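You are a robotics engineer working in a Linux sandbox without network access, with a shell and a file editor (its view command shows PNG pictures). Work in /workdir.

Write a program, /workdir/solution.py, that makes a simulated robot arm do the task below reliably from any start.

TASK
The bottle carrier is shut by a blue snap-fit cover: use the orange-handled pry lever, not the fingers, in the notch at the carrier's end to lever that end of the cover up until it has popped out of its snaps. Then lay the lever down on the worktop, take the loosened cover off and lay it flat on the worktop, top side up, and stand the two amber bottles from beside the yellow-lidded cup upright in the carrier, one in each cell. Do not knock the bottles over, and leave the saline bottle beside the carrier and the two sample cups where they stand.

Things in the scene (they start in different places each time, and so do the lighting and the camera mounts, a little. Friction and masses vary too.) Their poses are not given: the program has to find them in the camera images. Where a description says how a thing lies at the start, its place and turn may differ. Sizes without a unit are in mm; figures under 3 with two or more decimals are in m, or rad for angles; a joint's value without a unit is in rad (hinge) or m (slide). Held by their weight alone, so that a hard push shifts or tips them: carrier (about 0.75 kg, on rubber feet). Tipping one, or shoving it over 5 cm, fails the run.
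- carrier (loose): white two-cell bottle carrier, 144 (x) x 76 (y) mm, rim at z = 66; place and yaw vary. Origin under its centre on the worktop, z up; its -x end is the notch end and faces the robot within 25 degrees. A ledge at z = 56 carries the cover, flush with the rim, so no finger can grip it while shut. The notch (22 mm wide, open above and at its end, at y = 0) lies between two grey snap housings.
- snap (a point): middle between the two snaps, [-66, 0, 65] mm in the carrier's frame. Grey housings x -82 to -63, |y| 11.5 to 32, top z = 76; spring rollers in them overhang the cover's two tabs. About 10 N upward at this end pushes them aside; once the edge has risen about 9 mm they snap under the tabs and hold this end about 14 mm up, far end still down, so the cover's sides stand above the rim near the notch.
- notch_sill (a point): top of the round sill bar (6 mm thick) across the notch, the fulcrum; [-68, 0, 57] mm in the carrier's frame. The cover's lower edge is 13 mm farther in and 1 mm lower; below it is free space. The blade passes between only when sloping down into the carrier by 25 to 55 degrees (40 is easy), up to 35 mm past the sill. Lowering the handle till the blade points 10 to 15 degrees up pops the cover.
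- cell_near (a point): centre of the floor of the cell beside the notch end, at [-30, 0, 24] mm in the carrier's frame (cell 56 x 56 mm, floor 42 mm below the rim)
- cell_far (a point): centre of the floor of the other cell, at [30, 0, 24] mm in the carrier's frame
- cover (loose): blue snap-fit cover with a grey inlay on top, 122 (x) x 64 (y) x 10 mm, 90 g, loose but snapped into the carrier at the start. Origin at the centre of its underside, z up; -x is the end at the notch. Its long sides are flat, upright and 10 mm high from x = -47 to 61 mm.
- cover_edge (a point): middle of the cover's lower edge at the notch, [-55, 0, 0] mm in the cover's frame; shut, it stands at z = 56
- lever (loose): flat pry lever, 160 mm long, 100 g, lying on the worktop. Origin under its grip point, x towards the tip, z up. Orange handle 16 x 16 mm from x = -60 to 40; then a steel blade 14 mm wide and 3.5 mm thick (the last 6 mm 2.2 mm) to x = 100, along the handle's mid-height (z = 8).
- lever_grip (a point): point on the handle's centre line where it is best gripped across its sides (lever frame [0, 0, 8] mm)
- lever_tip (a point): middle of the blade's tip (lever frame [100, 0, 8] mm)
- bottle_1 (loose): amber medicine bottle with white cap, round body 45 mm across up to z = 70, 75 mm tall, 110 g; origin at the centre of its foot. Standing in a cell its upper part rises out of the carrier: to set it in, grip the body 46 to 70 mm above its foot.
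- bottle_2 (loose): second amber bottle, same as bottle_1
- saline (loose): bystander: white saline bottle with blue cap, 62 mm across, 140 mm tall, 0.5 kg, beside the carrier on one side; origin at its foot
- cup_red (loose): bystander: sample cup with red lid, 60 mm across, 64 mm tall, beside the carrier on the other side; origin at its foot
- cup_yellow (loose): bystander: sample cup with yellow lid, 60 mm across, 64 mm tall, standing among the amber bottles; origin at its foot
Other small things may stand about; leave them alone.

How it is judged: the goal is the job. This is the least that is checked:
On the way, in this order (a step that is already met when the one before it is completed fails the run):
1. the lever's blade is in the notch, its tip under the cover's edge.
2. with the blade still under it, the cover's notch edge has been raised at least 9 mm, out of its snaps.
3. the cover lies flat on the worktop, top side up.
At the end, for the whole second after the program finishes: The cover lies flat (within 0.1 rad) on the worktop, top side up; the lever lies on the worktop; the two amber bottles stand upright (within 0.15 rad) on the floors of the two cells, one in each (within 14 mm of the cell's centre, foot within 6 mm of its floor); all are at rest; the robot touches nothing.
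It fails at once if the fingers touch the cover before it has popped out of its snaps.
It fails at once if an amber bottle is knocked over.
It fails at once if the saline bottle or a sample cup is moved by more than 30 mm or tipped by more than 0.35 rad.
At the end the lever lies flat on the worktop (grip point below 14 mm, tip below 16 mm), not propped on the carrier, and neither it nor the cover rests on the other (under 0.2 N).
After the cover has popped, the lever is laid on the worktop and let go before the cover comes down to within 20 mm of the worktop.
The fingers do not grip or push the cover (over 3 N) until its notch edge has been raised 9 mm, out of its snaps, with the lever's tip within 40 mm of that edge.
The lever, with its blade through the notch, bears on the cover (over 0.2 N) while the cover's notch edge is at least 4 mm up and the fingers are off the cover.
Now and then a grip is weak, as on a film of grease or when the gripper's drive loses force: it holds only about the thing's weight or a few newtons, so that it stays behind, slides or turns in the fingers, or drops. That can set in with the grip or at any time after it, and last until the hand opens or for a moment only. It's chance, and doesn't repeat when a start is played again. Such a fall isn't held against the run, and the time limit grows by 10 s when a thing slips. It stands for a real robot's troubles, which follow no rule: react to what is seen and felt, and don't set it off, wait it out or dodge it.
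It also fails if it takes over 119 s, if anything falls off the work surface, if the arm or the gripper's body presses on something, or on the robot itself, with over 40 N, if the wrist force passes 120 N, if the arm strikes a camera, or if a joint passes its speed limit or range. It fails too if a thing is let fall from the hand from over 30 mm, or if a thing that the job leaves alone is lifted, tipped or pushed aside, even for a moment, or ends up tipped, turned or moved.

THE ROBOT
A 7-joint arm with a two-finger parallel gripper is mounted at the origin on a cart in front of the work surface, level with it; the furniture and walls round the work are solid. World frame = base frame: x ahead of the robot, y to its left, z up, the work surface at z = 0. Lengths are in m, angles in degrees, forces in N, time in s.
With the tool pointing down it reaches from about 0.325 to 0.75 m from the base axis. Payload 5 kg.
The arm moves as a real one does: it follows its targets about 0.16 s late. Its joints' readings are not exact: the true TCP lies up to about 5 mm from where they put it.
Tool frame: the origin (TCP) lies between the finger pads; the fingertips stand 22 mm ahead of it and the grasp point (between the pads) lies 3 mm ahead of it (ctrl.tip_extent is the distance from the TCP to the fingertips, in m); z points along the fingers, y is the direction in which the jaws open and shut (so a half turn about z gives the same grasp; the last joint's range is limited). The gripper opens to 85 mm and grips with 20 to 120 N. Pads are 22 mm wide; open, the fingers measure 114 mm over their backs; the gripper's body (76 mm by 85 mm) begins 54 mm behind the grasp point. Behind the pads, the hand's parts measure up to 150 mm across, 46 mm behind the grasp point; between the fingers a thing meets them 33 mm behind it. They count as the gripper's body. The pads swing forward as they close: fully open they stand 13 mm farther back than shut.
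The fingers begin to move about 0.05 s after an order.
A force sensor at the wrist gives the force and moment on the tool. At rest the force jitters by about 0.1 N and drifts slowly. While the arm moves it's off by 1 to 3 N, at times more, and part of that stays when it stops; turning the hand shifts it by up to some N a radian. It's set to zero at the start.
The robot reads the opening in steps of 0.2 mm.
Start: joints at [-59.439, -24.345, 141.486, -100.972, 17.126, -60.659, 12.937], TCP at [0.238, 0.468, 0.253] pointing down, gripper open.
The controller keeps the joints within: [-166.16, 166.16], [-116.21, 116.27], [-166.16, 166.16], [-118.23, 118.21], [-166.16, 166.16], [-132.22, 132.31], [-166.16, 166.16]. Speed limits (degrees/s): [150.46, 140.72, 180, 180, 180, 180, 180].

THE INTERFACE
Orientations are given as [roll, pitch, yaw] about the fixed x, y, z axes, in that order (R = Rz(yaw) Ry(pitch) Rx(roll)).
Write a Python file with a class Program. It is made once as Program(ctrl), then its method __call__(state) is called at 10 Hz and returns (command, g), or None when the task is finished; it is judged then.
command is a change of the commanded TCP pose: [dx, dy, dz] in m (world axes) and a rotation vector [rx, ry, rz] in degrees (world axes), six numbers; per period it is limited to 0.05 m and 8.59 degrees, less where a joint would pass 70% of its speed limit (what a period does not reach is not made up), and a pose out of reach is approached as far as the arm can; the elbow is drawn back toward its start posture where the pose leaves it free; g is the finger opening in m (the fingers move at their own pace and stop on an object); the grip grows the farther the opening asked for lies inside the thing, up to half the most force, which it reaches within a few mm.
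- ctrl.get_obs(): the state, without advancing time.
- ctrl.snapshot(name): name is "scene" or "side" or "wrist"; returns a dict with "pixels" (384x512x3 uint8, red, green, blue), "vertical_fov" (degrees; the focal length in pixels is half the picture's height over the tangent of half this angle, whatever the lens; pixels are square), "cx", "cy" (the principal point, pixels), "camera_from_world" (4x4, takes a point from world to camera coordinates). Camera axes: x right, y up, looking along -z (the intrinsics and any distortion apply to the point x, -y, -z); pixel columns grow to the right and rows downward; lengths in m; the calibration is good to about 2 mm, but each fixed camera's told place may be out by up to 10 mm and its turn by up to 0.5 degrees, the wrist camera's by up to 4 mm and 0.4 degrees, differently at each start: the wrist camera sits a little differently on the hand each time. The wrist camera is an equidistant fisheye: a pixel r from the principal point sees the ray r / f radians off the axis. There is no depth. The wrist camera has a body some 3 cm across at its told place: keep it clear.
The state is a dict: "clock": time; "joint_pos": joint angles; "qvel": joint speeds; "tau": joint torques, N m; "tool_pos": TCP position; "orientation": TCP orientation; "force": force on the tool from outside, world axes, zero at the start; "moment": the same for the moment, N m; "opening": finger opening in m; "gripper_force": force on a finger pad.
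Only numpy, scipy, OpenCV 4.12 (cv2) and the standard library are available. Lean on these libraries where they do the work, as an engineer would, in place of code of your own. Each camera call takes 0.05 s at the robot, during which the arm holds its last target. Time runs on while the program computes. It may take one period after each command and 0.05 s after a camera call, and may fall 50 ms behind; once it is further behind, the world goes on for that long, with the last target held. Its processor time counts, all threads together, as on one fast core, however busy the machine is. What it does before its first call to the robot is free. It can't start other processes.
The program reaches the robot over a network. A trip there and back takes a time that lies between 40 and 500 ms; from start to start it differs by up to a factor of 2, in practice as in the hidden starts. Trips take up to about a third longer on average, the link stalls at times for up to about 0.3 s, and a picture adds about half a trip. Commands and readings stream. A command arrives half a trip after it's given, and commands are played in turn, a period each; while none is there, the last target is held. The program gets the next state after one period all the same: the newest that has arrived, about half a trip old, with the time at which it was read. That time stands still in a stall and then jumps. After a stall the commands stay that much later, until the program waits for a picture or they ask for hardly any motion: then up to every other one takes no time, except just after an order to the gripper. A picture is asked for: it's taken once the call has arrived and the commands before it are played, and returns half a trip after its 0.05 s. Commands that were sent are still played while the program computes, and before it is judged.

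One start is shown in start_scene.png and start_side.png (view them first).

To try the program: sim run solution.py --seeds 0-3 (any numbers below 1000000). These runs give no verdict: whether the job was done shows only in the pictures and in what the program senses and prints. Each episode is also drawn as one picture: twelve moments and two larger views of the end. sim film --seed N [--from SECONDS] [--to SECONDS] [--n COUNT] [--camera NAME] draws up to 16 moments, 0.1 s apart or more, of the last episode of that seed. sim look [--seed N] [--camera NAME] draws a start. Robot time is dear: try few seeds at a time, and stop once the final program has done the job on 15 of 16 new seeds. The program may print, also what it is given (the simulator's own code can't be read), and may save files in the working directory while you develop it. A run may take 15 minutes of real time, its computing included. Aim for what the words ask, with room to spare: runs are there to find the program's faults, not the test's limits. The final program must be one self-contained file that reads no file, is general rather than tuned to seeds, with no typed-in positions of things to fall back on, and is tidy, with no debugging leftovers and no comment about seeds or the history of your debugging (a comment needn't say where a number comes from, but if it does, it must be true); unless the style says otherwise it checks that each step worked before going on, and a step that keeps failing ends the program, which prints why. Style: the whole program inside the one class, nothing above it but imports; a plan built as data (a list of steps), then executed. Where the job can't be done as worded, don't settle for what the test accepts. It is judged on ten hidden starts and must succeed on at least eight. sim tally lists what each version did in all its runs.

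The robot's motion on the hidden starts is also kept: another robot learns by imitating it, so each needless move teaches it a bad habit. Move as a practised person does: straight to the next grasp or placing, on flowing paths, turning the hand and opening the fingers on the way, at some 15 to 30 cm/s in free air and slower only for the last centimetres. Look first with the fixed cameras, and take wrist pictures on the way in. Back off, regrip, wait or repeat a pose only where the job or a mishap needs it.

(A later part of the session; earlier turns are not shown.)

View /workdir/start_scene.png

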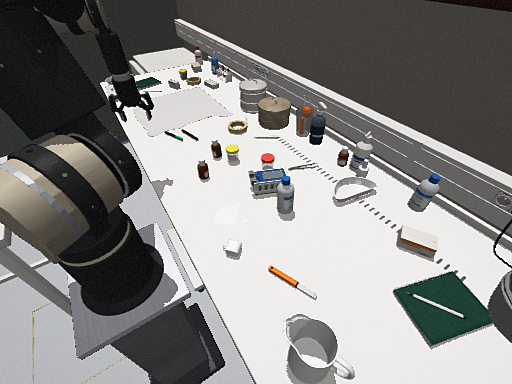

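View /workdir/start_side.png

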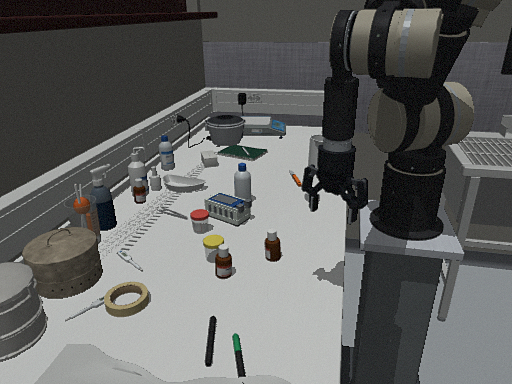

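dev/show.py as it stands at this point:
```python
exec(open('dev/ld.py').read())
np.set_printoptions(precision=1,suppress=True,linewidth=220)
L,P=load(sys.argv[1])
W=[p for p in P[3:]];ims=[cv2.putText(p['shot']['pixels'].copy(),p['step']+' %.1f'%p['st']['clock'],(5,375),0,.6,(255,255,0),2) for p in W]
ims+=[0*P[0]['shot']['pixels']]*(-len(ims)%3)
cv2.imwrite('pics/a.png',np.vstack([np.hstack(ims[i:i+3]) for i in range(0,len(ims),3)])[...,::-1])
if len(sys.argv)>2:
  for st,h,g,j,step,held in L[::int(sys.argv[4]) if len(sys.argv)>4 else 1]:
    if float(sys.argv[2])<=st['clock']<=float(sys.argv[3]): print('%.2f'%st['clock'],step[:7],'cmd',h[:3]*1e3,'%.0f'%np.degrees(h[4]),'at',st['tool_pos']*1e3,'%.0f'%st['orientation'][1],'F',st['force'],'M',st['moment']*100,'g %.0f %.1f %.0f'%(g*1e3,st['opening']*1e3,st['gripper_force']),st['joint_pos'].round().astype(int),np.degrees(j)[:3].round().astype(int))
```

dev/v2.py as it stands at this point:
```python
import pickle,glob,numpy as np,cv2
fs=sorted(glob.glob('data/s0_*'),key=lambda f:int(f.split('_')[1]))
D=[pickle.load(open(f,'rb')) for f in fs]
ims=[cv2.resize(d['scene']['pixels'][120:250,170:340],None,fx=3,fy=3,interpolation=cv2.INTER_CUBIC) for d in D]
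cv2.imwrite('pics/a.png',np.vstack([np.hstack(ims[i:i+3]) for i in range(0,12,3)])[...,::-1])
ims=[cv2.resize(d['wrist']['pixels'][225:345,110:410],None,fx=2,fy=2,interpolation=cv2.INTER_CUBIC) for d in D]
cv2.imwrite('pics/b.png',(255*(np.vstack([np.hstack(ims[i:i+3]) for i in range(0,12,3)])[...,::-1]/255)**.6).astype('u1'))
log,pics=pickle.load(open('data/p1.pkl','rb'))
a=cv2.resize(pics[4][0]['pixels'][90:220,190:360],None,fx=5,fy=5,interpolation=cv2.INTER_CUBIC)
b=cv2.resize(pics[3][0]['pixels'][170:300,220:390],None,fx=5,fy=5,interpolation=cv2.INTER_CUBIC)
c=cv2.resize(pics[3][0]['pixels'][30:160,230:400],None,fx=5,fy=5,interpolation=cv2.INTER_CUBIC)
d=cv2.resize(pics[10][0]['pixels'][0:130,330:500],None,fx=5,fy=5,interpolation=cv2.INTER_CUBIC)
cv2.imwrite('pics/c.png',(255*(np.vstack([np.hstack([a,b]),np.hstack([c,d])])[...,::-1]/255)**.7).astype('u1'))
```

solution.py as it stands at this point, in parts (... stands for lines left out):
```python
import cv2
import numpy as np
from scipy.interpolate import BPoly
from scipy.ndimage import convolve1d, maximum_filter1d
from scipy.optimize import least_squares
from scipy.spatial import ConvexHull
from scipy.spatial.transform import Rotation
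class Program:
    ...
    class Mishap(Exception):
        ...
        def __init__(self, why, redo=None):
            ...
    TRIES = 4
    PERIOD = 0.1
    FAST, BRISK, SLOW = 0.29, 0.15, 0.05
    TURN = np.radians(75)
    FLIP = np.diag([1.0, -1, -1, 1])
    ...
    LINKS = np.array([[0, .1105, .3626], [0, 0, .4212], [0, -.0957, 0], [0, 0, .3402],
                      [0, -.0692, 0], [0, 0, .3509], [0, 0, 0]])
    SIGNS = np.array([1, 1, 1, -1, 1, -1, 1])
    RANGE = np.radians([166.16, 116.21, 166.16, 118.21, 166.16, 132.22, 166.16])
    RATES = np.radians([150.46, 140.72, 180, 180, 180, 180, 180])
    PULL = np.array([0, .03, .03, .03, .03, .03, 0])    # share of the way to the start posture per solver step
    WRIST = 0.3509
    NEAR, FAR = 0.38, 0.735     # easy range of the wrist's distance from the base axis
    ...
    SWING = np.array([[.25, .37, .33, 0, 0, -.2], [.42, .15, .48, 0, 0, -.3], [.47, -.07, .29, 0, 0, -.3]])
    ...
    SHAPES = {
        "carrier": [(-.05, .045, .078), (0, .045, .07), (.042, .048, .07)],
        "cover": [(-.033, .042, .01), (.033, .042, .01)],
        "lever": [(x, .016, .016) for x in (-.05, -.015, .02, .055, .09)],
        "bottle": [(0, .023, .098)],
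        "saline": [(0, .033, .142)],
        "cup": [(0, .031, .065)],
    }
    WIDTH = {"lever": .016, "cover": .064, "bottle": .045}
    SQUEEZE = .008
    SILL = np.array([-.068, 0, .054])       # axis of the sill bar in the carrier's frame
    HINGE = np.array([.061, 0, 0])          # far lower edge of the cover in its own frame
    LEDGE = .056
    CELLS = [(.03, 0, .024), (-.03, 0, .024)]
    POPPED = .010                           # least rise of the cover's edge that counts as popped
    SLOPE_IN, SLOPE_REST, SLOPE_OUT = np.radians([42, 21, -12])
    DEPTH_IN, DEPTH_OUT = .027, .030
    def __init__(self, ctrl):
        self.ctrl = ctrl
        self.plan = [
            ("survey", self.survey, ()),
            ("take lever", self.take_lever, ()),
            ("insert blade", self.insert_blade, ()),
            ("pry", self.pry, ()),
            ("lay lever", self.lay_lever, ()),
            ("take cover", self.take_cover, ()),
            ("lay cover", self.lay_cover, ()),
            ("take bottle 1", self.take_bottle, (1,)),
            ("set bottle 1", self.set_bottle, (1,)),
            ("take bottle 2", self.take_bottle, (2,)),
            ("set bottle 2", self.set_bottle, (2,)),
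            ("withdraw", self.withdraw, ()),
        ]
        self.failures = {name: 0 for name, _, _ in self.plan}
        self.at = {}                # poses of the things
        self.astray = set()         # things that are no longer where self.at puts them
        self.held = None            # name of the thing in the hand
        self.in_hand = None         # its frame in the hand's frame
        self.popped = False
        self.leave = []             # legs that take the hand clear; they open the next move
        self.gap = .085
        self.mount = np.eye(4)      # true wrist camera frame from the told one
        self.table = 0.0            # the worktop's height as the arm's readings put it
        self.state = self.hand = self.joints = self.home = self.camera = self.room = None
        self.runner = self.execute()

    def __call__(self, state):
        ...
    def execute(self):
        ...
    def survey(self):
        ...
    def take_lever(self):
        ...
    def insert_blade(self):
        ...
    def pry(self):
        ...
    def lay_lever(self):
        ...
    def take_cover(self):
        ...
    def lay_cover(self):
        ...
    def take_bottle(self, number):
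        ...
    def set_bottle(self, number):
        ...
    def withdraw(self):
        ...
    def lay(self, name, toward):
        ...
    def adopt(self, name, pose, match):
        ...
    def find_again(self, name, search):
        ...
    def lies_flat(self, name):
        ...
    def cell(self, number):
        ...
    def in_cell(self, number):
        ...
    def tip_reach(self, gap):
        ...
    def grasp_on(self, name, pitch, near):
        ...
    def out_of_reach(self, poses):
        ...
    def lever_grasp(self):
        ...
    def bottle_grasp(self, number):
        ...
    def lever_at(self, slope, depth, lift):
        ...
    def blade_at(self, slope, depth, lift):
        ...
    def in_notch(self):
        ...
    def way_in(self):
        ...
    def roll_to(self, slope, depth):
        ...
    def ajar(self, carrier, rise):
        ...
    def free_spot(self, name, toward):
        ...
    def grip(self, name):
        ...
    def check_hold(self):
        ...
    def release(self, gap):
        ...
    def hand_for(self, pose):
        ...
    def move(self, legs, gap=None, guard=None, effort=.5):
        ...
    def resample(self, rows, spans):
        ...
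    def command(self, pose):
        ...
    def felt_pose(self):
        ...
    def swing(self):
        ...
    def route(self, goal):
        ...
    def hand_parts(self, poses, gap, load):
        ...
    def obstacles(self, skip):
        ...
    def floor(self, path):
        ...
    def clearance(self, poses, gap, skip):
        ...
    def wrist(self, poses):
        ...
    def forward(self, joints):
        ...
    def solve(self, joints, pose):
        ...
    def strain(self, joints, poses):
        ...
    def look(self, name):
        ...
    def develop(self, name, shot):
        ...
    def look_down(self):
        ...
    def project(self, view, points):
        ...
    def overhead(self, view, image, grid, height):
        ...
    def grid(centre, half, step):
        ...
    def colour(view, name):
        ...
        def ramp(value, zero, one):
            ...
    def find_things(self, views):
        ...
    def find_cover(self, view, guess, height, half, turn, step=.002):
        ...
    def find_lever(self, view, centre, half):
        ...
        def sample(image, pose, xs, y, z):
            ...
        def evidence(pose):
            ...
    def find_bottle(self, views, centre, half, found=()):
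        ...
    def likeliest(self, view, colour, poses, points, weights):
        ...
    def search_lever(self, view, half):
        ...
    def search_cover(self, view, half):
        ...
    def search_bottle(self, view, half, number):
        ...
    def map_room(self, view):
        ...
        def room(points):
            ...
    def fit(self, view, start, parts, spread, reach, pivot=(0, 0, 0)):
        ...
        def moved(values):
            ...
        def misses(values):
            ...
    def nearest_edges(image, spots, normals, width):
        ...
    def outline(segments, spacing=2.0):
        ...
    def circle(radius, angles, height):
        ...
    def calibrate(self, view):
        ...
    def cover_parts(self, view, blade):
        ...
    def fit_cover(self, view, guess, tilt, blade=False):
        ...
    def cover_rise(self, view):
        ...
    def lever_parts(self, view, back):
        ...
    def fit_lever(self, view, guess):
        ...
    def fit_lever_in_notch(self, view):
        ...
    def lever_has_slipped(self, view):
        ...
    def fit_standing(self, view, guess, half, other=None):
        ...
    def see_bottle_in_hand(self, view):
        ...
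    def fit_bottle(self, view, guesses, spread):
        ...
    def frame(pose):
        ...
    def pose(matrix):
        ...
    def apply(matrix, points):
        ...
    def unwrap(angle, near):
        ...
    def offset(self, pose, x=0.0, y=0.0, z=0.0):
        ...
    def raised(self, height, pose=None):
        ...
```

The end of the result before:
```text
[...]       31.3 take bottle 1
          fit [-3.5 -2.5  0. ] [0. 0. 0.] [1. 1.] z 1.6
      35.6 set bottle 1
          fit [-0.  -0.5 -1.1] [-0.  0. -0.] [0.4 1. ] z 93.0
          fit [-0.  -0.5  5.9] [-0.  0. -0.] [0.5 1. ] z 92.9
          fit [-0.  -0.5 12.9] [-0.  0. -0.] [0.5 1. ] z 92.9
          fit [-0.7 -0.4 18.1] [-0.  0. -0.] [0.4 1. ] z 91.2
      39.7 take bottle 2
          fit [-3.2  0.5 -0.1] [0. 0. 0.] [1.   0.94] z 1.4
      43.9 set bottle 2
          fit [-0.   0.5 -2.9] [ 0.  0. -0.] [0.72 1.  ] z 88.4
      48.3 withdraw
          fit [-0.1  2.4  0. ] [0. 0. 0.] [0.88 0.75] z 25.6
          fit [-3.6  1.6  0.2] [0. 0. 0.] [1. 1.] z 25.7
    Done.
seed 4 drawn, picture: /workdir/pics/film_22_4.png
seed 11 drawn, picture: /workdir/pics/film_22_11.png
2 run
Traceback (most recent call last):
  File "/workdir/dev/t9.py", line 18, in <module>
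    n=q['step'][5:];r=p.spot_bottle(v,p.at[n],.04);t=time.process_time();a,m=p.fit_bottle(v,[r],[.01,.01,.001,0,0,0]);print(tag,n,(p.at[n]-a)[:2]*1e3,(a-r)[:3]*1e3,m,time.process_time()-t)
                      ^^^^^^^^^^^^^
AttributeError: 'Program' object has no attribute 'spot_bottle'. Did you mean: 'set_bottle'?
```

```bash
cd /workdir && cat > dev/t14.py <<'EOF'
exec(open('dev/ld.py').read())
ims=[]
def crop(p,v,a,s=50):
    u=p.project(v,np.array([a[:3]+[0,0,.06]]))[0].astype(int);im=np.pad(v['raw'],((99,99),(99,99),(0,0)))[u[1]-s+99:u[1]+s+99,u[0]-s+99:u[0]+s+99];k=250/2/s
    im=(255*np.clip(cv2.resize(im,(250,250),interpolation=cv2.INTER_CUBIC)/255,0,1)**.6).astype('u1');A=np.linspace(0,6.28,30)
    for q in p.project(v,p.apply(p.frame(a),np.vstack([p.circle(.022,A,.058),p.circle(.0135,A,.07)]))): cv2.circle(im,tuple(((q-u+s+.5)*k).astype(int).tolist()),1,(0,255,0),-1)
    ims.append(im)
for tag in sys.argv[1:]:
    L,P=load(tag)
    for q in P[3:]:
        p,v=restore(q)
        if q['step'].startswith('take bottle') and q['name']=='wrist':
            n=q['step'][5:];a,m=p.fit_standing(v,np.r_[p.at[n][:2],p.table],.04);print(tag,n,(a-p.at[n])[:3]*1e3,round(m,2));crop(p,v,a)
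        if q['step']=='withdraw':
            for n in(1,2): a,m=p.fit_standing(v,p.cell(n),.015);print(tag,'cell',(np.linalg.inv(p.frame(p.cell(n)))@p.frame(a))[:3,3]*1e3,round(m,2));crop(p,v,a)
ims+=[0*ims[0]]*(-len(ims)%6)
cv2.imwrite('pics/b.png',np.vstack([np.hstack(ims[i:i+6]) for i in range(0,len(ims),6)])[...,::-1])
EOF
python3 dev/t14.py 7d207 9aaf5 1f0e5 da940 1e1b9; python3 dev/show.py 7d207 0 60 3
```

View /workdir/pics/b.png

```text
7d207 bottle 1 [ 0.22 -7.84  1.92] 0.36
7d207 bottle 1 [ 2.52 -7.81  1.98] 0.67
7d207 bottle 1 [ 1.72 -0.79  0.34] 1.0
7d207 bottle 2 [ 2.49 -5.56  2.21] 1.0
7d207 cell [0.23 0.58 2.26] 0.61
7d207 cell [ 0.27  0.11 -0.02] 1.0
9aaf5 bottle 1 [-9.49 -5.49  1.59] 1.0
9aaf5 bottle 2 [-6.24  3.53  1.43] 0.97
9aaf5 cell [ 0.14 -0.64  0.04] 0.81
9aaf5 cell [-0.07 -1.57  0.16] 1.0
1f0e5 bottle 1 [ 7.02 -0.65  1.8 ] 1.0
1f0e5 bottle 2 [-1.38 -2.76  1.3 ] 1.0
1f0e5 cell [3.68 0.81 3.65] 0.75
1f0e5 cell [-1.96  0.63  0.04] 1.0
da940 bottle 1 [4.05 2.66 0.07] 1.0
da940 bottle 2 [-4.55  3.38 -0.08] 1.0
da940 cell [ 5.43 -0.89  9.57] 0.87
da940 cell [-2.52 -0.15  0.32] 0.98
1e1b9 bottle 1 [-3.24  4.77  2.02] 0.95
1e1b9 bottle 2 [4.87 8.91 1.85] 1.0
1e1b9 bottle 2 [4.93 9.   1.89] 1.0
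1e1b9 cell [2.46 1.1  0.52] 0.79
1e1b9 cell [ 4.79 -0.08  0.3 ] 1.0
0.00 take le cmd [238.7 463.1 257.1] 0 at [237.6 468.1 253.3] 0 F [0. 0. 0.] M [ 1.2 -0.8  1.3] g 85 85.3 0 [ -59  -24  141 -101   17  -61   13] [-59 -24 141]
1.67 take le cmd [248.5 429.5 281.6] 0 at [237.6 468.1 253.3] 0 F [-0.1  0.   0.1] M [ 0.2 -1.2  0.3] g 85 85.3 0 [ -59  -24  141 -101   17  -61   13] [-59 -24 141]
2.00 take le cmd [273.2 372.3 317.9] 0 at [242.6 455.4 261.8] 0 F [ 0.4 -0.1  1.2] M [ 2.7 -1.3  1. ] g 85 85.0 0 [ -57  -23  138 -102   17  -61   19] [-57 -23 138]
2.28 take le cmd [308.7 303.  351.5] 0 at [254.4 420.4 289.1] -0 F [-0.8  0.5  0. ] M [ 2.5  2.1 -0.5] g 85 85.0 0 [ -49  -18  126 -106   16  -64   35] [-49 -18 126]
2.60 take le cmd [347.2 230.3 373.5] 0 at [279.8 361.5 325.3] 0 F [-1.1 -0.3  0. ] M [ 2.2 -1.9  0.2] g 85 85.0 0 [ -35  -13  102 -108   14  -70   45] [-35 -13 102]
2.89 take le cmd [385.5 154.7 380.5] 0 at [314.7 293.6 355.3] -0 F [0.1 2.5 1.7] M [ 1.7 -0.7 -1.6] g 85 85.0 0 [ -35  -16   87 -107   17  -75   44] [-35 -16  87]
3.17 take le cmd [420.3  78.  369.6] 0 at [350.6 225.8 373.9] -0 F [0.9 0.8 2.1] M [ 3.5 -0.3 -1.7] g 85 85.0 0 [ -42  -17   80 -105   17  -78   41] [-42 -17  80]
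3.50 take le cmd [448.4   3.8 339.6] 0 at [391.3 143.3 379.2] -0 F [-0.3  1.6  0.3] M [ 2.5 -0.9 -0.7] g 85 85.0 0 [ -52  -16   78 -104   15  -79   36] [-52 -16  78]
3.80 take le cmd [466.5 -66.  294.9] 0 at [425.9  66.8 365.5] -0 F [0.7 0.3 0.5] M [ 3.1 -2.6 -0.5] g 45 85.0 0 [ -62  -12   82 -105   12  -77   32] [-62 -12  82]
3.97 take le cmd [ 469.7 -139.2  251.8] 0 at [441.2  26.  350. ] -0 F [ 0.  -1.1 -1.5] M [ 2.8 -3.   0.1] g 45 85.0 0 [ -69   -9   86 -107    9  -74   31] [-69  -9  86]
4.35 take le cmd [ 469.4 -214.   210.5] 1 at [463.2 -59.5 299.8] 0 F [-0.1  0.3 -2.1] M [-0.7 -1.2 -1.6] g 45 59.8 0 [ -79    4   97 -112   -4  -69   38] [-79   4  97]
4.70 take le cmd [ 469.1 -288.8  169.2] 1 at [ 470.4 -125.4  261.6] 0 F [1.6 0.8 0.1] M [ 3.2 -1.9 -2.2] g 45 45.0 0 [ -78   15   92 -114  -16  -67   51] [-78  15  92]
4.98 take le cmd [ 468.9 -359.1  130.4] 1 at [ 469.8 -194.7  221. ] 1 F [-0.4  1.6  0. ] M [ 2.4 -1.9 -0.9] g 45 45.0 0 [ -76   23   83 -113  -25  -66   64] [-76  23  83]
5.30 take le cmd [ 468.7 -402.1  106.6] 2 at [ 469.6 -273.5  177.6] 1 F [0.6 2.2 0.2] M [ 2.1 -2.4 -2.1] g 45 45.0 0 [ -75   32   73 -109  -33  -66   76] [-75  32  73]
5.59 take le cmd [ 468.7 -413.1  100.5] 2 at [ 469.8 -342.4  138.2] 2 F [2.5 2.4 0.6] M [-0.8 -2.7 -2.5] g 45 45.0 0 [ -75   40   67 -102  -38  -66   86] [-75  40  67]
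6.44 take le cmd [ 468.7 -413.1  100.5] 2 at [ 468.7 -413.6  101.9] 2 F [0.9 0.5 0.3] M [ 0.1 -3.3 -2.6] g 45 45.0 0 [-76  48  64 -94 -44 -68  97] [-78  49  67]
6.77 take le cmd [ 473.9 -413.4   75.3] 2 at [ 469.5 -413.3  101.1] 2 F [1.4 0.7 0.2] M [-0.7 -3.9 -1.9] g 36 45.0 0 [-77  48  64 -94 -45 -68  97] [-77  48  64]
7.08 take le cmd [ 477.5 -413.1   47.1] 2 at [ 469.4 -414.8   96.4] 2 F [ 0.8  0.7 -0.4] M [-0.8  0.  -1.9] g 36 36.0 0 [-77  49  65 -94 -46 -69  98] [-77  49  65]
7.36 take le cmd [ 477.7 -412.6   30.7] 2 at [ 474.1 -412.2   67. ] 2 F [1.9 0.5 0.1] M [ 0.7 -4.4 -2. ] g 36 36.0 0 [-76  52  64 -94 -49 -67  99] [-76  52  64]
7.68 take le cmd [ 477.7 -412.5   27.9] 2 at [ 477.8 -412.7   42.3] 2 F [1.7 0.8 0.4] M [-0.7 -2.5 -1.4] g 36 36.0 0 [-75  55  63 -94 -51 -66 100] [-75  55  63]
7.97 take le cmd [ 477.7 -412.5   27.9] 2 at [ 477.6 -412.3   29.5] 2 F [ 1.3  1.6 -0.4] M [ 0.8 -2.7 -1.7] g 8 36.0 0 [-75  56  63 -94 -53 -65 101] [-75  56  62]
8.27 take le cmd [ 477.7 -412.5   27.9] 2 at [ 477.8 -412.3   27.4] 2 F [ 1.2  1.5 -0.3] M [ 2.  -4.4 -1.8] g 8 30.1 0 [-75  56  63 -94 -53 -65 101] [-75  56  62]
8.58 insert  cmd [ 477.8 -411.7   43.2] 2 at [ 478.1 -412.4   27.6] 2 F [-0.   0.9  4. ] M [-0.8 15.8 -0.5] g 8 14.3 58 [-75  56  63 -94 -53 -65 101] [-75  56  63]
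8.88 insert  cmd [ 481.2 -376.8   75.8] 5 at [ 478.4 -412.2   27.6] 2 F [ 1.3  0.8 -1.3] M [-0.2 -3.4 -1.7] g 8 14.3 59 [-75  57  63 -94 -53 -65 101] [-75  57  63]
9.17 insert  cmd [ 488.9 -298.5   98.2] 12 at [ 478.  -408.3   45.7] 2 F [0.2 0.1 0.8] M [-4.8 -1.1 -1.2] g 8 14.3 59 [-76  55  64 -94 -51 -66 100] [-76  55  64]
9.47 insert  cmd [ 496.7 -217.8  120.1] 19 at [ 482.4 -370.7   80.2] 5 F [ 2.3  1.5 -0.4] M [-9.8 -3.4 -1.3] g 8 14.3 59 [-77  52  69 -96 -46 -69  94] [-77  52  69]
9.78 insert  cmd [ 504.6 -136.9  140.8] 26 at [ 488.8 -293.1  102.7] 12 F [ 0.8 -0.1  1.6] M [-16.1  -6.   -2.5] g 8 14.3 59 [-76  52  76 -97 -40 -76  83] [-76  52  76]
10.07 insert  cmd [512.1 -60.9 156.7] 33 at [ 497.1 -214.7  123.6] 19 F [-0.4 -0.6 -1.7] M [-22.5 -15.9  -1.8] g 8 14.3 59 [-71  54  80 -94 -35 -85  75] [-71  54  80]
10.38 insert  cmd [516.6 -14.9 160. ] 37 at [ 506.3 -129.3  145.1] 27 F [ 1.2  2.2 -2.4] M [-26.2 -29.6  -3.6] g 8 14.3 59 [-61  57  83 -86 -32 -97  68] [-61  57  83]
10.68 insert  cmd [517.7  -2.8 159.1] 38 at [513.6 -54.5 158.9] 33 F [-0.7  0.3  0.5] M [-17.6 -40.9  -4.1] g 8 14.3 59 [ -49   61   84  -77  -32 -108   62] [-49  61  84]
11.49 insert  cmd [514.1  -3.1 158.9] 39 at [518.   -4.4 159.7] 38 F [ 0.8  0.9 -0.7] M [-18.2 -50.   -3.4] g 8 14.3 59 [ -39   65   83  -68  -33 -116   58] [-39  65  83]
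11.79 insert  cmd [496.8   2.3 152.6] 43 at [517.5  -3.3 158.5] 38 F [ 1.   0.7 -0.6] M [-19.3 -51.9  -2.5] g 8 14.3 59 [ -39   65   83  -68  -33 -116   58] [-39  65  83]
12.06 insert  cmd [487.2   5.6 142.2] 44 at [513.1  -1.8 159.1] 39 F [ 0.2  0.5 -0.4] M [-18.3 -52.5  -1.7] g 8 14.3 59 [ -39   65   82  -67  -32 -117   57] [-39  65  82]
12.39 insert  cmd [486.8   5.8 132.9] 44 at [494.7   5.8 148.4] 44 F [ 0.4  0.  -0.1] M [-18.8 -55.6  -1.8] g 8 14.3 59 [ -38   67   81  -67  -31 -119   57] [-38  67  81]
12.68 insert  cmd [494.4   3.1 125.2] 44 at [487.    7.  140.8] 44 F [ 1.6  1.1 -0.6] M [-17.8 -57.7  -2.7] g 8 14.3 59 [ -38   67   80  -69  -30 -117   57] [-38  67  80]
12.98 insert  cmd [502.    0.5 117.9] 44 at [488.1   6.4 131.6] 44 F [1.3 0.7 0.1] M [-17.8 -57.6  -2.5] g 8 14.3 59 [ -38   68   80  -69  -31 -116   56] [-38  68  80]
13.28 insert  cmd [504.9  -0.6 115.1] 44 at [495.1   5.1 123.2] 44 F [2.4 1.5 3.2] M [-20.1 -62.2  -3.9] g 8 14.3 59 [ -37   69   79  -66  -32 -117   55] [-37  69  79]
13.59 pry cmd [504.   -0.2 114.4] 43 at [502.3   2.4 116.3] 44 F [2.5 0.4 3.5] M [-20.4 -61.2  -2.2] g 8 14.3 59 [ -36   71   79  -64  -34 -118   54] [-36  71  79]
13.87 pry cmd [498.7   1.6 110.3] 37 at [504.5   1.5 114.2] 44 F [3.2 0.4 3. ] M [-14.1 -67.1  -6.2] g 8 14.3 59 [ -35   71   79  -63  -34 -119   53] [-35  71  79]
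14.19 pry cmd [492.6   3.8 104.4] 30 at [502.7   3.6 111.2] 42 F [ 6.5 -3.3 11.3] M [-65.3 -68.2  15.2] g 8 14.3 60 [ -36   70   78  -66  -34 -116   54] [-36  70  78]
14.47 pry cmd [486.7   5.8  97. ] 21 at [498.8   4.  108.8] 36 F [ 3.2 -0.4  4.7] M [ -5.9 -78.5  -9.7] g 8 14.3 59 [ -39   65   77  -77  -33 -107   55] [-39  65  77]
14.78 pry cmd [482.7   7.2  90.7] 15 at [492.4   6.2 103. ] 29 F [ 3.4 -1.   4.1] M [-23.6 -77.6  -1.4] g 8 14.3 59 [-43  59  77 -90 -33 -95  58] [-43  59  77]
15.07 pry cmd [481.1   7.7  87.5] 11 at [487.1   7.8  96.2] 21 F [1.8 1.5 3.6] M [  8.  -67.7  -2.5] g 8 14.3 59 [ -45   52   77 -102  -35  -82   61] [-45  52  77]
15.38 pry cmd [479.8   8.2  84.5] 8 at [483.    7.9  91.1] 14 F [2.1 0.9 0.7] M [ -4.5 -40.2  -1.6] g 8 14.3 59 [ -47   47   77 -111  -37  -72   64] [-47  47  77]
15.69 pry cmd [478.6   8.6  81.4] 5 at [481.    8.9  86.4] 11 F [1.7 0.3 8.3] M [-17.3 -72.7  -0.5] g 8 14.3 60 [ -47   44   76 -115  -38  -67   66] [-47  44  76]
15.96 pry cmd [477.6   9.   78.3] 2 at [479.8   8.9  82.7] 8 F [ 0.9  2.5 11. ] M [ 16.1 -55.1   6.2] g 8 14.3 60 [ -44   40   70 -117  -37  -60   65] [-44  40  70]
16.24 pry cmd [476.7   9.3  75. ] -1 at [479.1   9.   81.7] 5 F [1.1 2.  1.9] M [ 18.8 -40.9   6.7] g 8 14.3 59 [ -35   35   57 -118  -34  -52   60] [-35  35  57]
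16.57 pry cmd [475.9   9.6  71.4] -4 at [478.3   9.7  78. ] 2 F [ 2.1 -0.6  3.1] M [-11.6 -43.4  -0.8] g 8 14.3 59 [ -25   32   43 -118  -31  -44   56] [-25  32  43]
16.85 pry cmd [475.2   9.8  67.5] -8 at [477.7  10.1  75.2] -1 F [-1.   0.7  2.9] M [-12.2   3.8  -5.7] g 8 14.3 59 [ -16   32   32 -118  -28  -37   54] [-16  32  32]
17.18 pry cmd [474.9   9.9  64.9] -10 at [477.4  10.9  71.8] -5 F [ 0.2  1.3 -0.5] M [ 4.4  5.8 -1. ] g 8 14.3 59 [  -5   32   19 -118  -25  -30   51] [-5 32 19]
17.99 pry cmd [474.9   9.9  64.8] -10 at [476.5  11.8  64.8] -10 F [-0.2  1.9  1.4] M [13.5  3.   3.2] g 8 14.3 59 [  11   35    0 -118  -17  -19   47] [11 35  0]
18.31 lay lev cmd [468.3  13.6  66.1] -9 at [476.4  11.3  64.8] -10 F [0.2 0.2 1.3] M [-7.3 -9.6 -3.6] g 8 14.3 59 [  11   35    0 -118  -17  -18   47] [11 35  0]
18.57 lay lev cmd [447.4  20.   69.9] -5 at [476.2  12.   64.4] -10 F [0.1 0.1 2.8] M [-12.6 -21.3  -3.7] g 8 14.3 59 [  11   36    0 -118  -17  -18   47] [11 36  0]
18.86 lay lev cmd [434.7  14.3  99.5] -3 at [466.8  15.4  64.7] -9 F [-0.2  0.3  0.6] M [  0.4 -10.5   0.6] g 8 14.3 59 [  11   35    2 -118  -16  -20   45] [11 35  2]
19.19 lay lev cmd [423.5 -29.5 105.7] 0 at [445.2  20.6  71.3] -5 F [-0.1  1.1 -1. ] M [ 5.8  5.5 -0.4] g 8 14.3 59 [   8   33    5 -118  -12  -26   42] [ 8 33  5]
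19.48 lay lev cmd [418.4 -49.8  68.3] 2 at [422.7  10.2  96.5] -2 F [-1.   1.1 -1.6] M [ 8.6  7.2 -2.1] g 8 14.3 59 [   5   29    7 -118   -9  -33   40] [ 5 29  7]
19.80 lay lev cmd [418.  -51.5  38.3] 2 at [414.8 -32.  100.3] 1 F [-1.8  1.3 -0.4] M [-1.9  1.3 -1.7] g 8 14.3 59 [  -2   29    6 -115   -5  -37   41] [-2 29  6]
20.10 lay lev cmd [418.  -51.5  29.8] 2 at [412.5 -48.2  60. ] 2 F [ 0.8  0.6 -1.1] M [-0.6 -3.6 -2.2] g 8 14.3 59 [  -4   35    5 -115   -3  -33   42] [-4 35  5]
20.39 lay lev cmd [418.  -51.5  29.3] 2 at [415.7 -50.2  36.6] 2 F [ 1.4  1.  -1. ] M [ 0.8 -7.3 -1.5] g 32 14.3 59 [  -4   38    5 -115   -3  -29   42] [-9 37 11]
20.68 lay lev cmd [418.  -51.5  29.3] 2 at [416.5 -50.6  29.7] 2 F [ 0.1  0.8 -0.5] M [ 1.9 -3.9  0.4] g 32 14.8 41 [  -4   39    4 -115   -4  -28   42] [-9 37 11]
20.98 take co cmd [422.4 -51.   58.9] 2 at [416.5 -50.8  28.9] 2 F [ 0.   0.7 -0. ] M [ 0.1 -1.4 -0.1] g 85 32.1 0 [  -4   39    4 -115   -4  -28   42] [-4 39  4]
21.29 take co cmd [462.1 -46.8 110.1] 1 at [414.8 -51.   30. ] 2 F [0.2 0.8 0.4] M [ 1.4 -3.3 -0.1] g 85 32.1 0 [  -4   39    4 -115   -4  -28   42] [-4 39  4]
21.60 take co cmd [532.1 -39.2 134. ] 1 at [424.5 -49.6  65.1] 2 F [-1.3 -0.4  0.3] M [ 1.4 -1.8 -0.5] g 85 64.9 0 [  -4   35    5 -113   -4  -34   41] [-4 35  5]
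21.90 take co cmd [583.4 -33.7 143.6] 0 at [471.4 -44.6 115.8] 1 F [-1.1  1.8  0.3] M [ 0.3 -2.9 -0.6] g 85 85.0 0 [  -6   32    9 -105   -6  -44   39] [-6 32  9]
22.20 take co cmd [596.1 -32.3 146. ] 0 at [537.5 -36.4 136.6] 0 F [ 2.4  1.7 -1. ] M [ 3.5 -4.5 -1.1] g 85 85.0 0 [-12  34  20 -96 -14 -53  39] [-12  34  20]
23.00 take co cmd [596.1 -32.3 146. ] 0 at [594.3 -32.7 146.3] 0 F [ 0.3  1.  -0.1] M [ 1.5 -2.2 -1.4] g 85 85.0 0 [-23  37  39 -91 -26 -61  42] [-37  39  60]
23.30 take co cmd [596.1 -32.3 146. ] 0 at [594.  -28.9 144.6] 0 F [0.  1.3 0.2] M [ 3.8 -0.2 -0.7] g 85 85.0 0 [-24  37  41 -92 -27 -62  43] [-37  39  60]
23.58 take co cmd [596.1 -32.3 146. ] 0 at [594.2 -31.9 145. ] 0 F [ 0.4  0.6 -0.1] M [ 1.4 -1.  -0.7] g 85 85.0 0 [-28  37  46 -93 -30 -62  46] [-37  39  60]
23.90 take co cmd [589.3 -30.2 120. ] 0 at [594.1 -31.5 144.9] 0 F [ 0.5  1.  -0.2] M [ 3.1 -1.2 -1.8] g 78 85.0 0 [-31  38  52 -95 -32 -63  49] [-31  38  52]
24.19 take co cmd [586.4 -29.2  95.6] 0 at [593.3 -32.  141.2] 0 F [1.4 1.1 0.4] M [ 1.5 -0.7 -0.1] g 78 78.0 0 [-34  38  56 -97 -35 -64  51] [-34  38  56]
24.50 take co cmd [586.4 -29.2  85.4] 0 at [587.7 -29.7 112.8] 0 F [ 1.2  1.5 -0.9] M [ 3.1 -0.9 -0.3] g 78 78.0 0 [ -36   41   58 -101  -39  -61   55] [-36  41  58]
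24.79 take co cmd [586.4 -29.2  84.8] 0 at [586.1 -28.7  92.7] 0 F [0.7 0.9 0.6] M [ 2.5 -0.5 -0.4] g 78 78.0 0 [ -37   43   59 -103  -42  -60   58] [-37  43  59]
25.10 take co cmd [586.4 -29.2  84.8] 0 at [586.7 -28.4  85.2] -0 F [ 0.7  0.6 -0. ] M [ 3.2 -0.8 -1.3] g 56 78.0 0 [ -38   44   60 -104  -44  -60   59] [-35  43  57]
25.39 lay cov cmd [586.8 -28.8  88.1] -0 at [586.8 -29.   85.1] -0 F [-2.6  1.4  9.7] M [13.4 41.2 13.1] g 56 62.0 64 [ -38   44   61 -104  -45  -60   60] [-35  43  57]
25.67 lay cov cmd [583.5 -26.1 110.6] -0 at [586.8 -29.   85.2] -0 F [-2.   0.5 10.1] M [-3.2 38.6  9.2] g 56 62.0 64 [ -39   45   62 -104  -46  -61   60] [-39  45  62]
25.98 lay cov cmd [546.3   8.3 123.2] -1 at [585.9 -28.6  88.3] 0 F [-0.1  0.5 -1.2] M [ 4.3  0.4 -0.8] g 56 62.0 65 [ -40   45   63 -104  -46  -61   61] [-40  45  63]
26.29 lay cov cmd [509.  58. 121.] -3 at [578.6 -22.5 111.8] -0 F [-0.1  0.6 -1.7] M [-1.8 -2.8 -0.4] g 56 62.0 65 [ -41   41   66 -106  -43  -62   61] [-41  41  66]
26.58 lay cov cmd [490.4 117.3 107.3] -4 at [543.3  10.8 123.5] -2 F [ 1.1  0.6 -0.9] M [ 3.6  3.6 -1.3] g 56 62.0 65 [ -40   35   67 -115  -40  -56   66] [-40  35  67]
26.90 lay cov cmd [485.9 167.4  78.4] -6 at [508.   62.2 123.6] -4 F [-1.6  1.1  0.8] M [ 4.7  7.5 -1.1] g 56 62.0 65 [ -22   28   49 -118  -33  -46   66] [-22  28  49]
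27.16 lay cov cmd [485.8 184.2  49.2] -6 at [492.7 117.4 110.7] -5 F [-0.7  4.5 -1.1] M [ 6.9  9.2 -0.5] g 56 62.0 65 [  -8   28   38 -118  -33  -40   71] [-8 28 38]
27.47 lay cov cmd [485.8 184.9  27.5] -6 at [485.2 167.4  79.3] -6 F [ 0.   1.2 -2.6] M [11.6 11.1 -1. ] g 56 62.0 65 [   2   32   33 -117  -38  -37   80] [ 2 32 33]
27.78 lay cov cmd [485.8 184.9  23.2] -6 at [485.9 183.6  48.6] -6 F [ 0.3  0.8 -0.2] M [ 6.9  9.1 -0.8] g 56 62.0 65 [   6   37   30 -117  -43  -33   86] [ 6 37 30]
28.09 lay cov cmd [485.8 184.9  23.2] -6 at [484.4 184.2  25.8] -6 F [ 0.   1.5 -1.6] M [ 7.7 10.1 -1. ] g 80 62.0 65 [   8   40   27 -117  -46  -31   89] [ 5 40 31]
28.40 take bo cmd [485.9 185.2  39.4] -6 at [486.3 184.8  24.2] -6 F [0.5 0.4 0.4] M [2.7 6.8 0.2] g 80 79.5 0 [   8   40   27 -117  -46  -30   89] [ 8 40 27]
28.70 take bo cmd [490.6 197.8  96.2] -5 at [485.5 184.8  23. ] -6 F [0.3 0.4 0.2] M [ 4.6  4.1 -1.1] g 75 79.9 0 [   8   40   27 -117  -46  -30   89] [ 8 40 27]
28.99 take bo cmd [508.8 245.9 137. ] -3 at [484.3 186.7  43.9] -6 F [-0.   1.9 -1.7] M [ 6.   6.3 -1.7] g 75 76.5 0 [   7   38   30 -117  -43  -33   86] [ 7 38 30]
29.30 take bo cmd [527.6 295.8 137.6] -1 at [496.4 203.2 107.7] -6 F [-0.6 -2.8  1.9] M [-0.8  6.2 -0.9] g 75 75.1 0 [   3   31   38 -113  -35  -43   79] [ 3 31 38]
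29.55 take bo cmd [532.2 307.8 134.7] 0 at [513.4 244.3 142. ] -4 F [ 1.1 -0.5  0.3] M [ 1.1  0.5 -0.9] g 75 75.1 0 [   2   32   44 -104  -32  -53   75] [ 2 32 44]
30.39 take bo cmd [532.2 307.8 134.7] 0 at [532.9 306.6 136.1] -0 F [ 0.4  1.2 -0.7] M [ 4.6 -2.4 -0.2] g 75 75.1 0 [ -1  41  57 -94 -38 -66  76] [-5 43 63]
30.70 take bo cmd [518.9 310.1 167.3] -0 at [531.5 309.4 134.9] -0 F [ 0.   1.6 -0.1] M [ 4.  -1.3 -0.3] g 85 75.1 0 [ -1  42  58 -94 -38 -66  77] [-1 42 58]
30.99 take bo cmd [512.5 311.5 182.1] 0 at [528.1 307.7 138.2] 0 F [-0.1  1.1 -1.9] M [ 0.5 -2.2 -1.2] g 85 85.0 0 [ -3  42  61 -95 -39 -68  78] [-3 42 61]
31.75 take bo cmd [512.5 311.5 182.1] 0 at [511.  311.8 178.5] 0 F [ 0.2  0.8 -0.4] M [ 0.9 -1.  -0. ] g 85 85.0 0 [ -7  38  68 -97 -37 -71  80] [-4 37 64]
32.11 take bo cmd [527.4 302.3 150.3] 0 at [511.3 313.3 181.6] 0 F [-0.4  0.4 -0.1] M [ 3.   1.2 -0.3] g 75 85.0 0 [ -8  38  69 -97 -37 -72  81] [-8 38 69]
32.41 take bo cmd [534.5 298.1 136.7] 0 at [516.9 309.5 175.3] -0 F [0.7 1.2 0. ] M [ 4.1  0.2 -0.9] g 75 75.1 0 [ -9  39  71 -98 -39 -72  79] [-9 39 71]
33.22 take bo cmd [537.4 298.3 134. ] -0 at [535.5 298.5 139.5] -0 F [-0.   0.7 -0.3] M [ 2.2  0.2 -0.6] g 66 75.1 0 [-11  45  72 -98 -45 -71  72] [-11  45  72]
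33.52 take bo cmd [545.1 297.5 105.2] -0 at [535.2 298.7 138.5] -0 F [-0.1  0.9 -0.3] M [ 1.6 -0.1  1.5] g 66 75.1 0 [-11  45  72 -99 -45 -71  72] [-11  45  72]
33.79 take bo cmd [546.2 297.4  78.8] 0 at [539.2 297.  130.1] -0 F [0.7 1.2 0.5] M [ 2.2 -0.3  0.5] g 66 66.1 0 [-11  46  72 -98 -47 -71  72] [-11  46  72]
34.12 take bo cmd [546.2 297.4  69.1] 0 at [543.8 297.6  96.1] 0 F [ 0.8  1.5 -1.3] M [ 1.  -1.2 -1.2] g 66 66.1 0 [-10  50  70 -98 -50 -70  72] [-10  50  70]
34.41 take bo cmd [546.2 297.4  69.1] 0 at [546.8 297.5  81.6] -0 F [-0.9 -0.  -0.6] M [ 3.6 -0.9 -0.1] g 66 66.1 0 [ -9  51  69 -98 -51 -69  73] [-9 51 69]
34.69 take bo cmd [546.2 297.4  69.1] 0 at [545.3 297.3  68.2] 0 F [ 0.5  0.7 -0.1] M [ 2.  -0.9 -0.5] g 37 66.1 0 [ -9  52  68 -98 -52 -68  73] [-9 52 68]
35.01 take bo cmd [546.2 297.4  69.1] 0 at [546.2 297.1  68.2] 0 F [ 0.4  0.4 -0.1] M [ 2.3 -1.1 -1.6] g 37 66.1 0 [ -9  52  68 -98 -52 -67  73] [-9 52 68]
35.27 set bot cmd [545.8 294.6  83.6] 0 at [546.5 297.3  68.4] 0 F [-1.5 -2.7 19.5] M [-85.6  38.5   0.5] g 37 42.3 58 [ -9  52  68 -98 -52 -67  73] [-9 52 68]
35.59 set bot cmd [537.2 248.4 113.9] 0 at [546.4 297.2  68.4] 0 F [-1.4 -1.1 17.7] M [-36.5  29.5  -1.2] g 37 42.0 60 [ -9  52  68 -98 -52 -67  73] [-9 52 68]
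35.92 set bot cmd [530.8 170.  135.8] 0 at [543.6 296.4  79.2] 0 F [ 1.3  0.3 -2.4] M [ 7.6 -1.7 -0.4] g 37 42.0 61 [ -9  51  68 -98 -51 -68  73] [-9 51 68]
36.20 set bot cmd [544.2  92.6 156.8] 0 at [538.6 259.4 110.2] 0 F [ 1.4  2.8 -1. ] M [ 7.4 -2.8 -0.2] g 37 42.0 61 [ -14   45   70 -103  -47  -67   72] [-14  45  70]
36.51 set bot cmd [579.4  21.9 163.9] 0 at [533.6 179.3 135.8] -0 F [-0.4  0.3 -2.1] M [ 3.   1.8 -2.1] g 37 42.0 61 [ -24   38   72 -109  -41  -64   69] [-24  38  72]
36.81 set bot cmd [612.9 -25.3 162.1] 0 at [543.9 100.9 157.3] -0 F [-1.4  0.8 -0.5] M [0.5 3.2 0.3] g 37 42.0 61 [ -33   34   72 -110  -37  -64   64] [-33  34  72]
37.10 set bot cmd [626.3 -42.3 158.2] 0 at [574.5  31.8 167.8] -0 F [ 1.7 -0.2 -3.3] M [ 1.2  0.6 -1.9] g 37 42.0 61 [ -39   36   71 -105  -38  -67   59] [-39  36  71]
38.00 set bot cmd [627.  -43.1 157.9] 0 at [626.6 -42.7 158.5] 0 F [ 0.1  0.7 -1.6] M [ 1.3 -1.  -1. ] g 37 42.0 61 [-42  45  71 -93 -44 -75  55] [-43  46  73]
38.26 set bot cmd [626.8 -43.  144.9] 0 at [626.7 -43.  158.1] 0 F [ 0.3  0.7 -1.4] M [ 1.4  0.5 -0.6] g 37 42.0 61 [-42  45  71 -93 -44 -75  55] [-42  45  71]
38.59 set bot cmd [626.9 -43.1 122.9] 0 at [626.8 -43.6 156. ] 0 F [ 0.7  0.6 -0.7] M [ 0.7 -0.3 -0.4] g 37 42.0 61 [-42  45  72 -93 -44 -75  56] [-42  45  72]
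38.83 set bot cmd [627.  -43.1 100.9] 0 at [626.9 -43.4 144. ] 0 F [-0.7  1.  -1.3] M [ 1.8 -1.4 -0.8] g 37 42.0 61 [-42  46  72 -94 -45 -74  57] [-42  46  72]
39.20 set bot cmd [627.  -43.1  94.9] 0 at [626.7 -43.3 116.7] 0 F [-0.2  1.3 -1.2] M [ 1.5 -0.1  0. ] g 37 42.0 61 [-42  49  70 -95 -48 -72  58] [-42  49  70]
39.45 set bot cmd [627.  -43.1  94.9] 0 at [626.5 -43.   99.9] 0 F [-0.1  0.8 -1.7] M [ 3.7 -2.8 -0.8] g 62 42.0 61 [-42  50  70 -96 -49 -71  58] [-41  50  69]
39.80 set bot cmd [627.  -43.1  94.9] 0 at [627.  -43.3  94.4] 0 F [ 0.1  1.  -1.5] M [ 1.4 -1.9 -1.6] g 62 42.0 61 [-41  51  69 -96 -50 -70  59] [-41  50  69]
40.08 take bo cmd [627.  -43.1 124.7] 0 at [627.1 -43.4  94.2] 0 F [ 0.2  1.1 -0. ] M [ 2.4 -1.4 -1.7] g 62 62.0 0 [-41  51  69 -96 -50 -70  59] [-41  51  69]
40.39 take bo cmd [615.7 -17.3 165.7] 0 at [625.5 -42.5  95.9] 0 F [ 0.2  1.3 -0.5] M [ 2.4  0.7 -1.1] g 75 62.0 0 [-41  50  69 -96 -50 -70  59] [-41  50  69]
40.69 take bo cmd [584.1  54.9 176.4] 0 at [626.4 -42.5 123.9] 0 F [ 0.4  0.6 -1. ] M [-1.1 -2.9 -2.1] g 75 62.0 0 [-42  48  71 -95 -47 -73  58] [-42  48  71]
40.98 take bo cmd [549.8 133.3 166.4] 0 at [616.5 -19.  162.5] 0 F [0.9 0.4 1.3] M [-1.2 -2.6  0.2] g 75 75.1 0 [-42  44  74 -96 -43 -74  59] [-42  44  74]
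41.30 take bo cmd [515.5 211.8 156. ] 0 at [585.7  53.3 177.6] -0 F [1.6 1.  1.1] M [ 3.  -0.5 -0.8] g 75 75.1 0 [ -39   39   76 -102  -40  -72   66] [-39  39  76]
41.58 take bo cmd [481.8 288.8 145.8] 0 at [553.2 127.3 168.2] -0 F [-0.7  1.6 -0.6] M [ 2.6 -1.7 -0.1] g 75 75.1 0 [ -33   37   77 -107  -39  -69   75] [-33  37  77]
41.88 take bo cmd [457.8 343.7 138.2] 0 at [518.8 206.5 158.3] -0 F [-0.3  1.3  2. ] M [ 2.5 -1.9 -0.2] g 75 75.1 0 [ -25   37   77 -110  -40  -67   83] [-25  37  77]
42.20 take bo cmd [448.8 364.3 134.9] 0 at [482.7 287.8 147.3] -0 F [-0.4 -1.3 -0. ] M [ 5.7 -1.2 -0.4] g 75 75.1 0 [ -15   38   77 -110  -41  -66   92] [-15  38  77]
43.01 take bo cmd [448.3 365.4 134.7] 0 at [449.  364.1 134. ] 0 F [ 0.6  0.5 -0.3] M [ 2.4 -2.9 -1.1] g 75 75.1 0 [  -5   42   75 -107  -44  -68   99] [-6 43 77]
43.31 take bo cmd [458.  358.9 109.6] 0 at [448.5 364.9 133.9] 0 F [ 0.3  0.6 -0.5] M [ 2.6 -0.7 -1.5] g 66 75.1 0 [  -5   42   75 -107  -44  -68  100] [-5 42 75]
43.62 take bo cmd [460.5 357.4  79.9] 0 at [451.8 363.9 129.6] -0 F [-0.4  1.   0.7] M [ 3.3  0.3 -0.7] g 66 66.1 0 [  -5   43   75 -107  -45  -68  100] [-5 43 75]
43.92 take bo cmd [460.5 357.4  68.9] 0 at [457.4 359.3 102.4] 0 F [ 1.2  1.  -1.1] M [ 1.9 -2.4 -0.7] g 66 66.1 0 [  -5   46   73 -107  -48  -66  100] [-5 46 73]
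44.21 take bo cmd [460.5 357.4  68.9] 0 at [458.9 358.5  77.2] 0 F [-0.   0.1 -0.7] M [ 2.1 -0.7 -1.3] g 66 66.1 0 [  -4   48   71 -108  -51  -64  101] [-4 48 71]
44.51 take bo cmd [460.5 357.4  68.9] 0 at [459.6 358.6  69.2] 0 F [0.2 0.7 0. ] M [ 2.6 -1.  -1.3] g 37 66.1 0 [  -3   49   70 -108  -52  -63  101] [-3 49 70]
44.82 take bo cmd [460.5 357.4  68.9] 0 at [459.9 358.3  68.8] -0 F [ 0.2  1.1 -0. ] M [ 2.7 -1.2 -1.4] g 37 47.9 0 [  -3   49   70 -108  -52  -63  101] [-3 49 70]
45.12 set bot cmd [463.3 346.6  96.2] -0 at [460.3 358.6  69.2] -0 F [-3.1 -0.6 21.7] M [-42.3  56.7  -3.4] g 37 41.6 60 [  -3   49   70 -108  -52  -63  101] [-3 49 70]
45.42 set bot cmd [483.1 277.7 120.7] -0 at [458.2 358.2  71.2] 0 F [ 0.2  1.  -2.2] M [ 3.2  1.6 -1.1] g 37 41.3 61 [  -3   48   70 -108  -52  -63  101] [-3 48 70]
45.72 set bot cmd [506.6 195.8 138.2] -0 at [464.9 340.6 100.1] 0 F [-0.5  2.5 -0.6] M [12.   1.1 -0.4] g 37 41.3 61 [  -6   45   72 -109  -48  -64   98] [-6 45 72]
46.02 set bot cmd [530.1 113.9 155.4] -0 at [488.7 265.4 125.5] -0 F [-0.1  0.1  0.2] M [ 1.7  0.1 -1.1] g 37 41.3 61 [ -16   39   74 -112  -44  -63   92] [-16  39  74]
46.33 set bot cmd [552.4  36.3 164.2] -0 at [512.2 183.1 143. ] -0 F [-1.5  0.3 -1.3] M [ 1.9 -1.  -0.4] g 37 41.3 61 [ -26   36   75 -114  -40  -63   83] [-26  36  75]
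46.58 set bot cmd [566.1 -11.4 161.3] -0 at [531.7 112.3 157.3] -0 F [ 0.2  2.5 -0.1] M [ 4.2 -1.7 -1.1] g 37 41.3 61 [ -35   34   76 -113  -38  -64   75] [-35  34  76]
46.92 set bot cmd [569.5 -23.4 158.7] -0 at [555.4  27.2 166.6] -0 F [ 0.4  1.2 -2.6] M [-2.  -1.8 -0.7] g 37 41.3 61 [ -43   35   76 -110  -38  -66   66] [-43  35  76]
47.74 set bot cmd [569.3 -22.7 155.7] 0 at [569.2 -22.7 158.7] 0 F [ 0.6  0.6 -1.2] M [ 3.2 -1.  -0.9] g 37 41.3 61 [ -47   38   75 -107  -40  -68   61] [-47  38  75]
48.02 set bot cmd [569.4 -23.1 138.3] 0 at [569.3 -23.7 158.7] 0 F [ 0.5  1.  -1.2] M [ 3.  -0.6 -1.2] g 37 41.3 61 [ -47   38   75 -107  -40  -68   61] [-47  38  75]
48.33 set bot cmd [569.5 -23.3 115.1] -0 at [569.7 -24.1 153. ] -0 F [ 0.7 -0.2 -1.3] M [ 4.1 -2.  -1.6] g 37 41.3 61 [ -47   39   75 -107  -41  -67   62] [-47  39  75]
48.63 set bot cmd [569.5 -23.4  97.8] -0 at [569.3 -23.8 133.1] 0 F [-0.6  1.7 -1.3] M [ 2.8 -1.8  0.9] g 37 41.3 61 [ -46   40   74 -108  -43  -66   63] [-46  40  74]
48.93 set bot cmd [569.5 -23.4  95.7] -0 at [569.2 -23.9 110.1] 0 F [ 1.1  1.  -1.6] M [ 2.1 -2.1 -1.7] g 37 41.3 61 [ -45   43   72 -109  -46  -64   64] [-45  43  72]
49.23 set bot cmd [569.5 -23.4  95.7] -0 at [569.1 -23.6  96.6] 0 F [ 0.6  0.8 -1.3] M [ 3.4 -1.7 -1.1] g 62 41.3 61 [ -45   44   71 -110  -47  -63   65] [-45  45  72]
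49.54 withdra cmd [569.5 -23.4 102.3] -0 at [569.7 -24.2  96. ] -0 F [1.  0.8 0.1] M [ 2.2 -2.2 -0.5] g 62 49.6 0 [ -45   44   71 -110  -48  -63   65] [-45  45  72]
49.83 withdra cmd [569.5 -23.4 140.7] -0 at [569.5 -24.   95.5] 0 F [0.4 0.8 0.3] M [ 3.  -1.6 -0.9] g 62 62.0 0 [ -45   44   71 -110  -48  -63   65] [-45  44  71]
50.14 withdra cmd [569.5 -23.4 179. ] -0 at [568.4 -22.2 108.1] 0 F [-0.4 -0.1 -2.7] M [ 1.8 -2.9 -0.3] g 62 62.0 0 [ -45   43   72 -109  -46  -64   64] [-45  43  72]
50.43 withdra cmd [569.5 -23.4 185.7] -0 at [570.5 -25.1 151.2] -0 F [ 0.2  0.4 -2.1] M [ 2.3 -3.2 -0.4] g 62 62.0 0 [ -47   39   75 -107  -41  -67   62] [-49  37  80]
```

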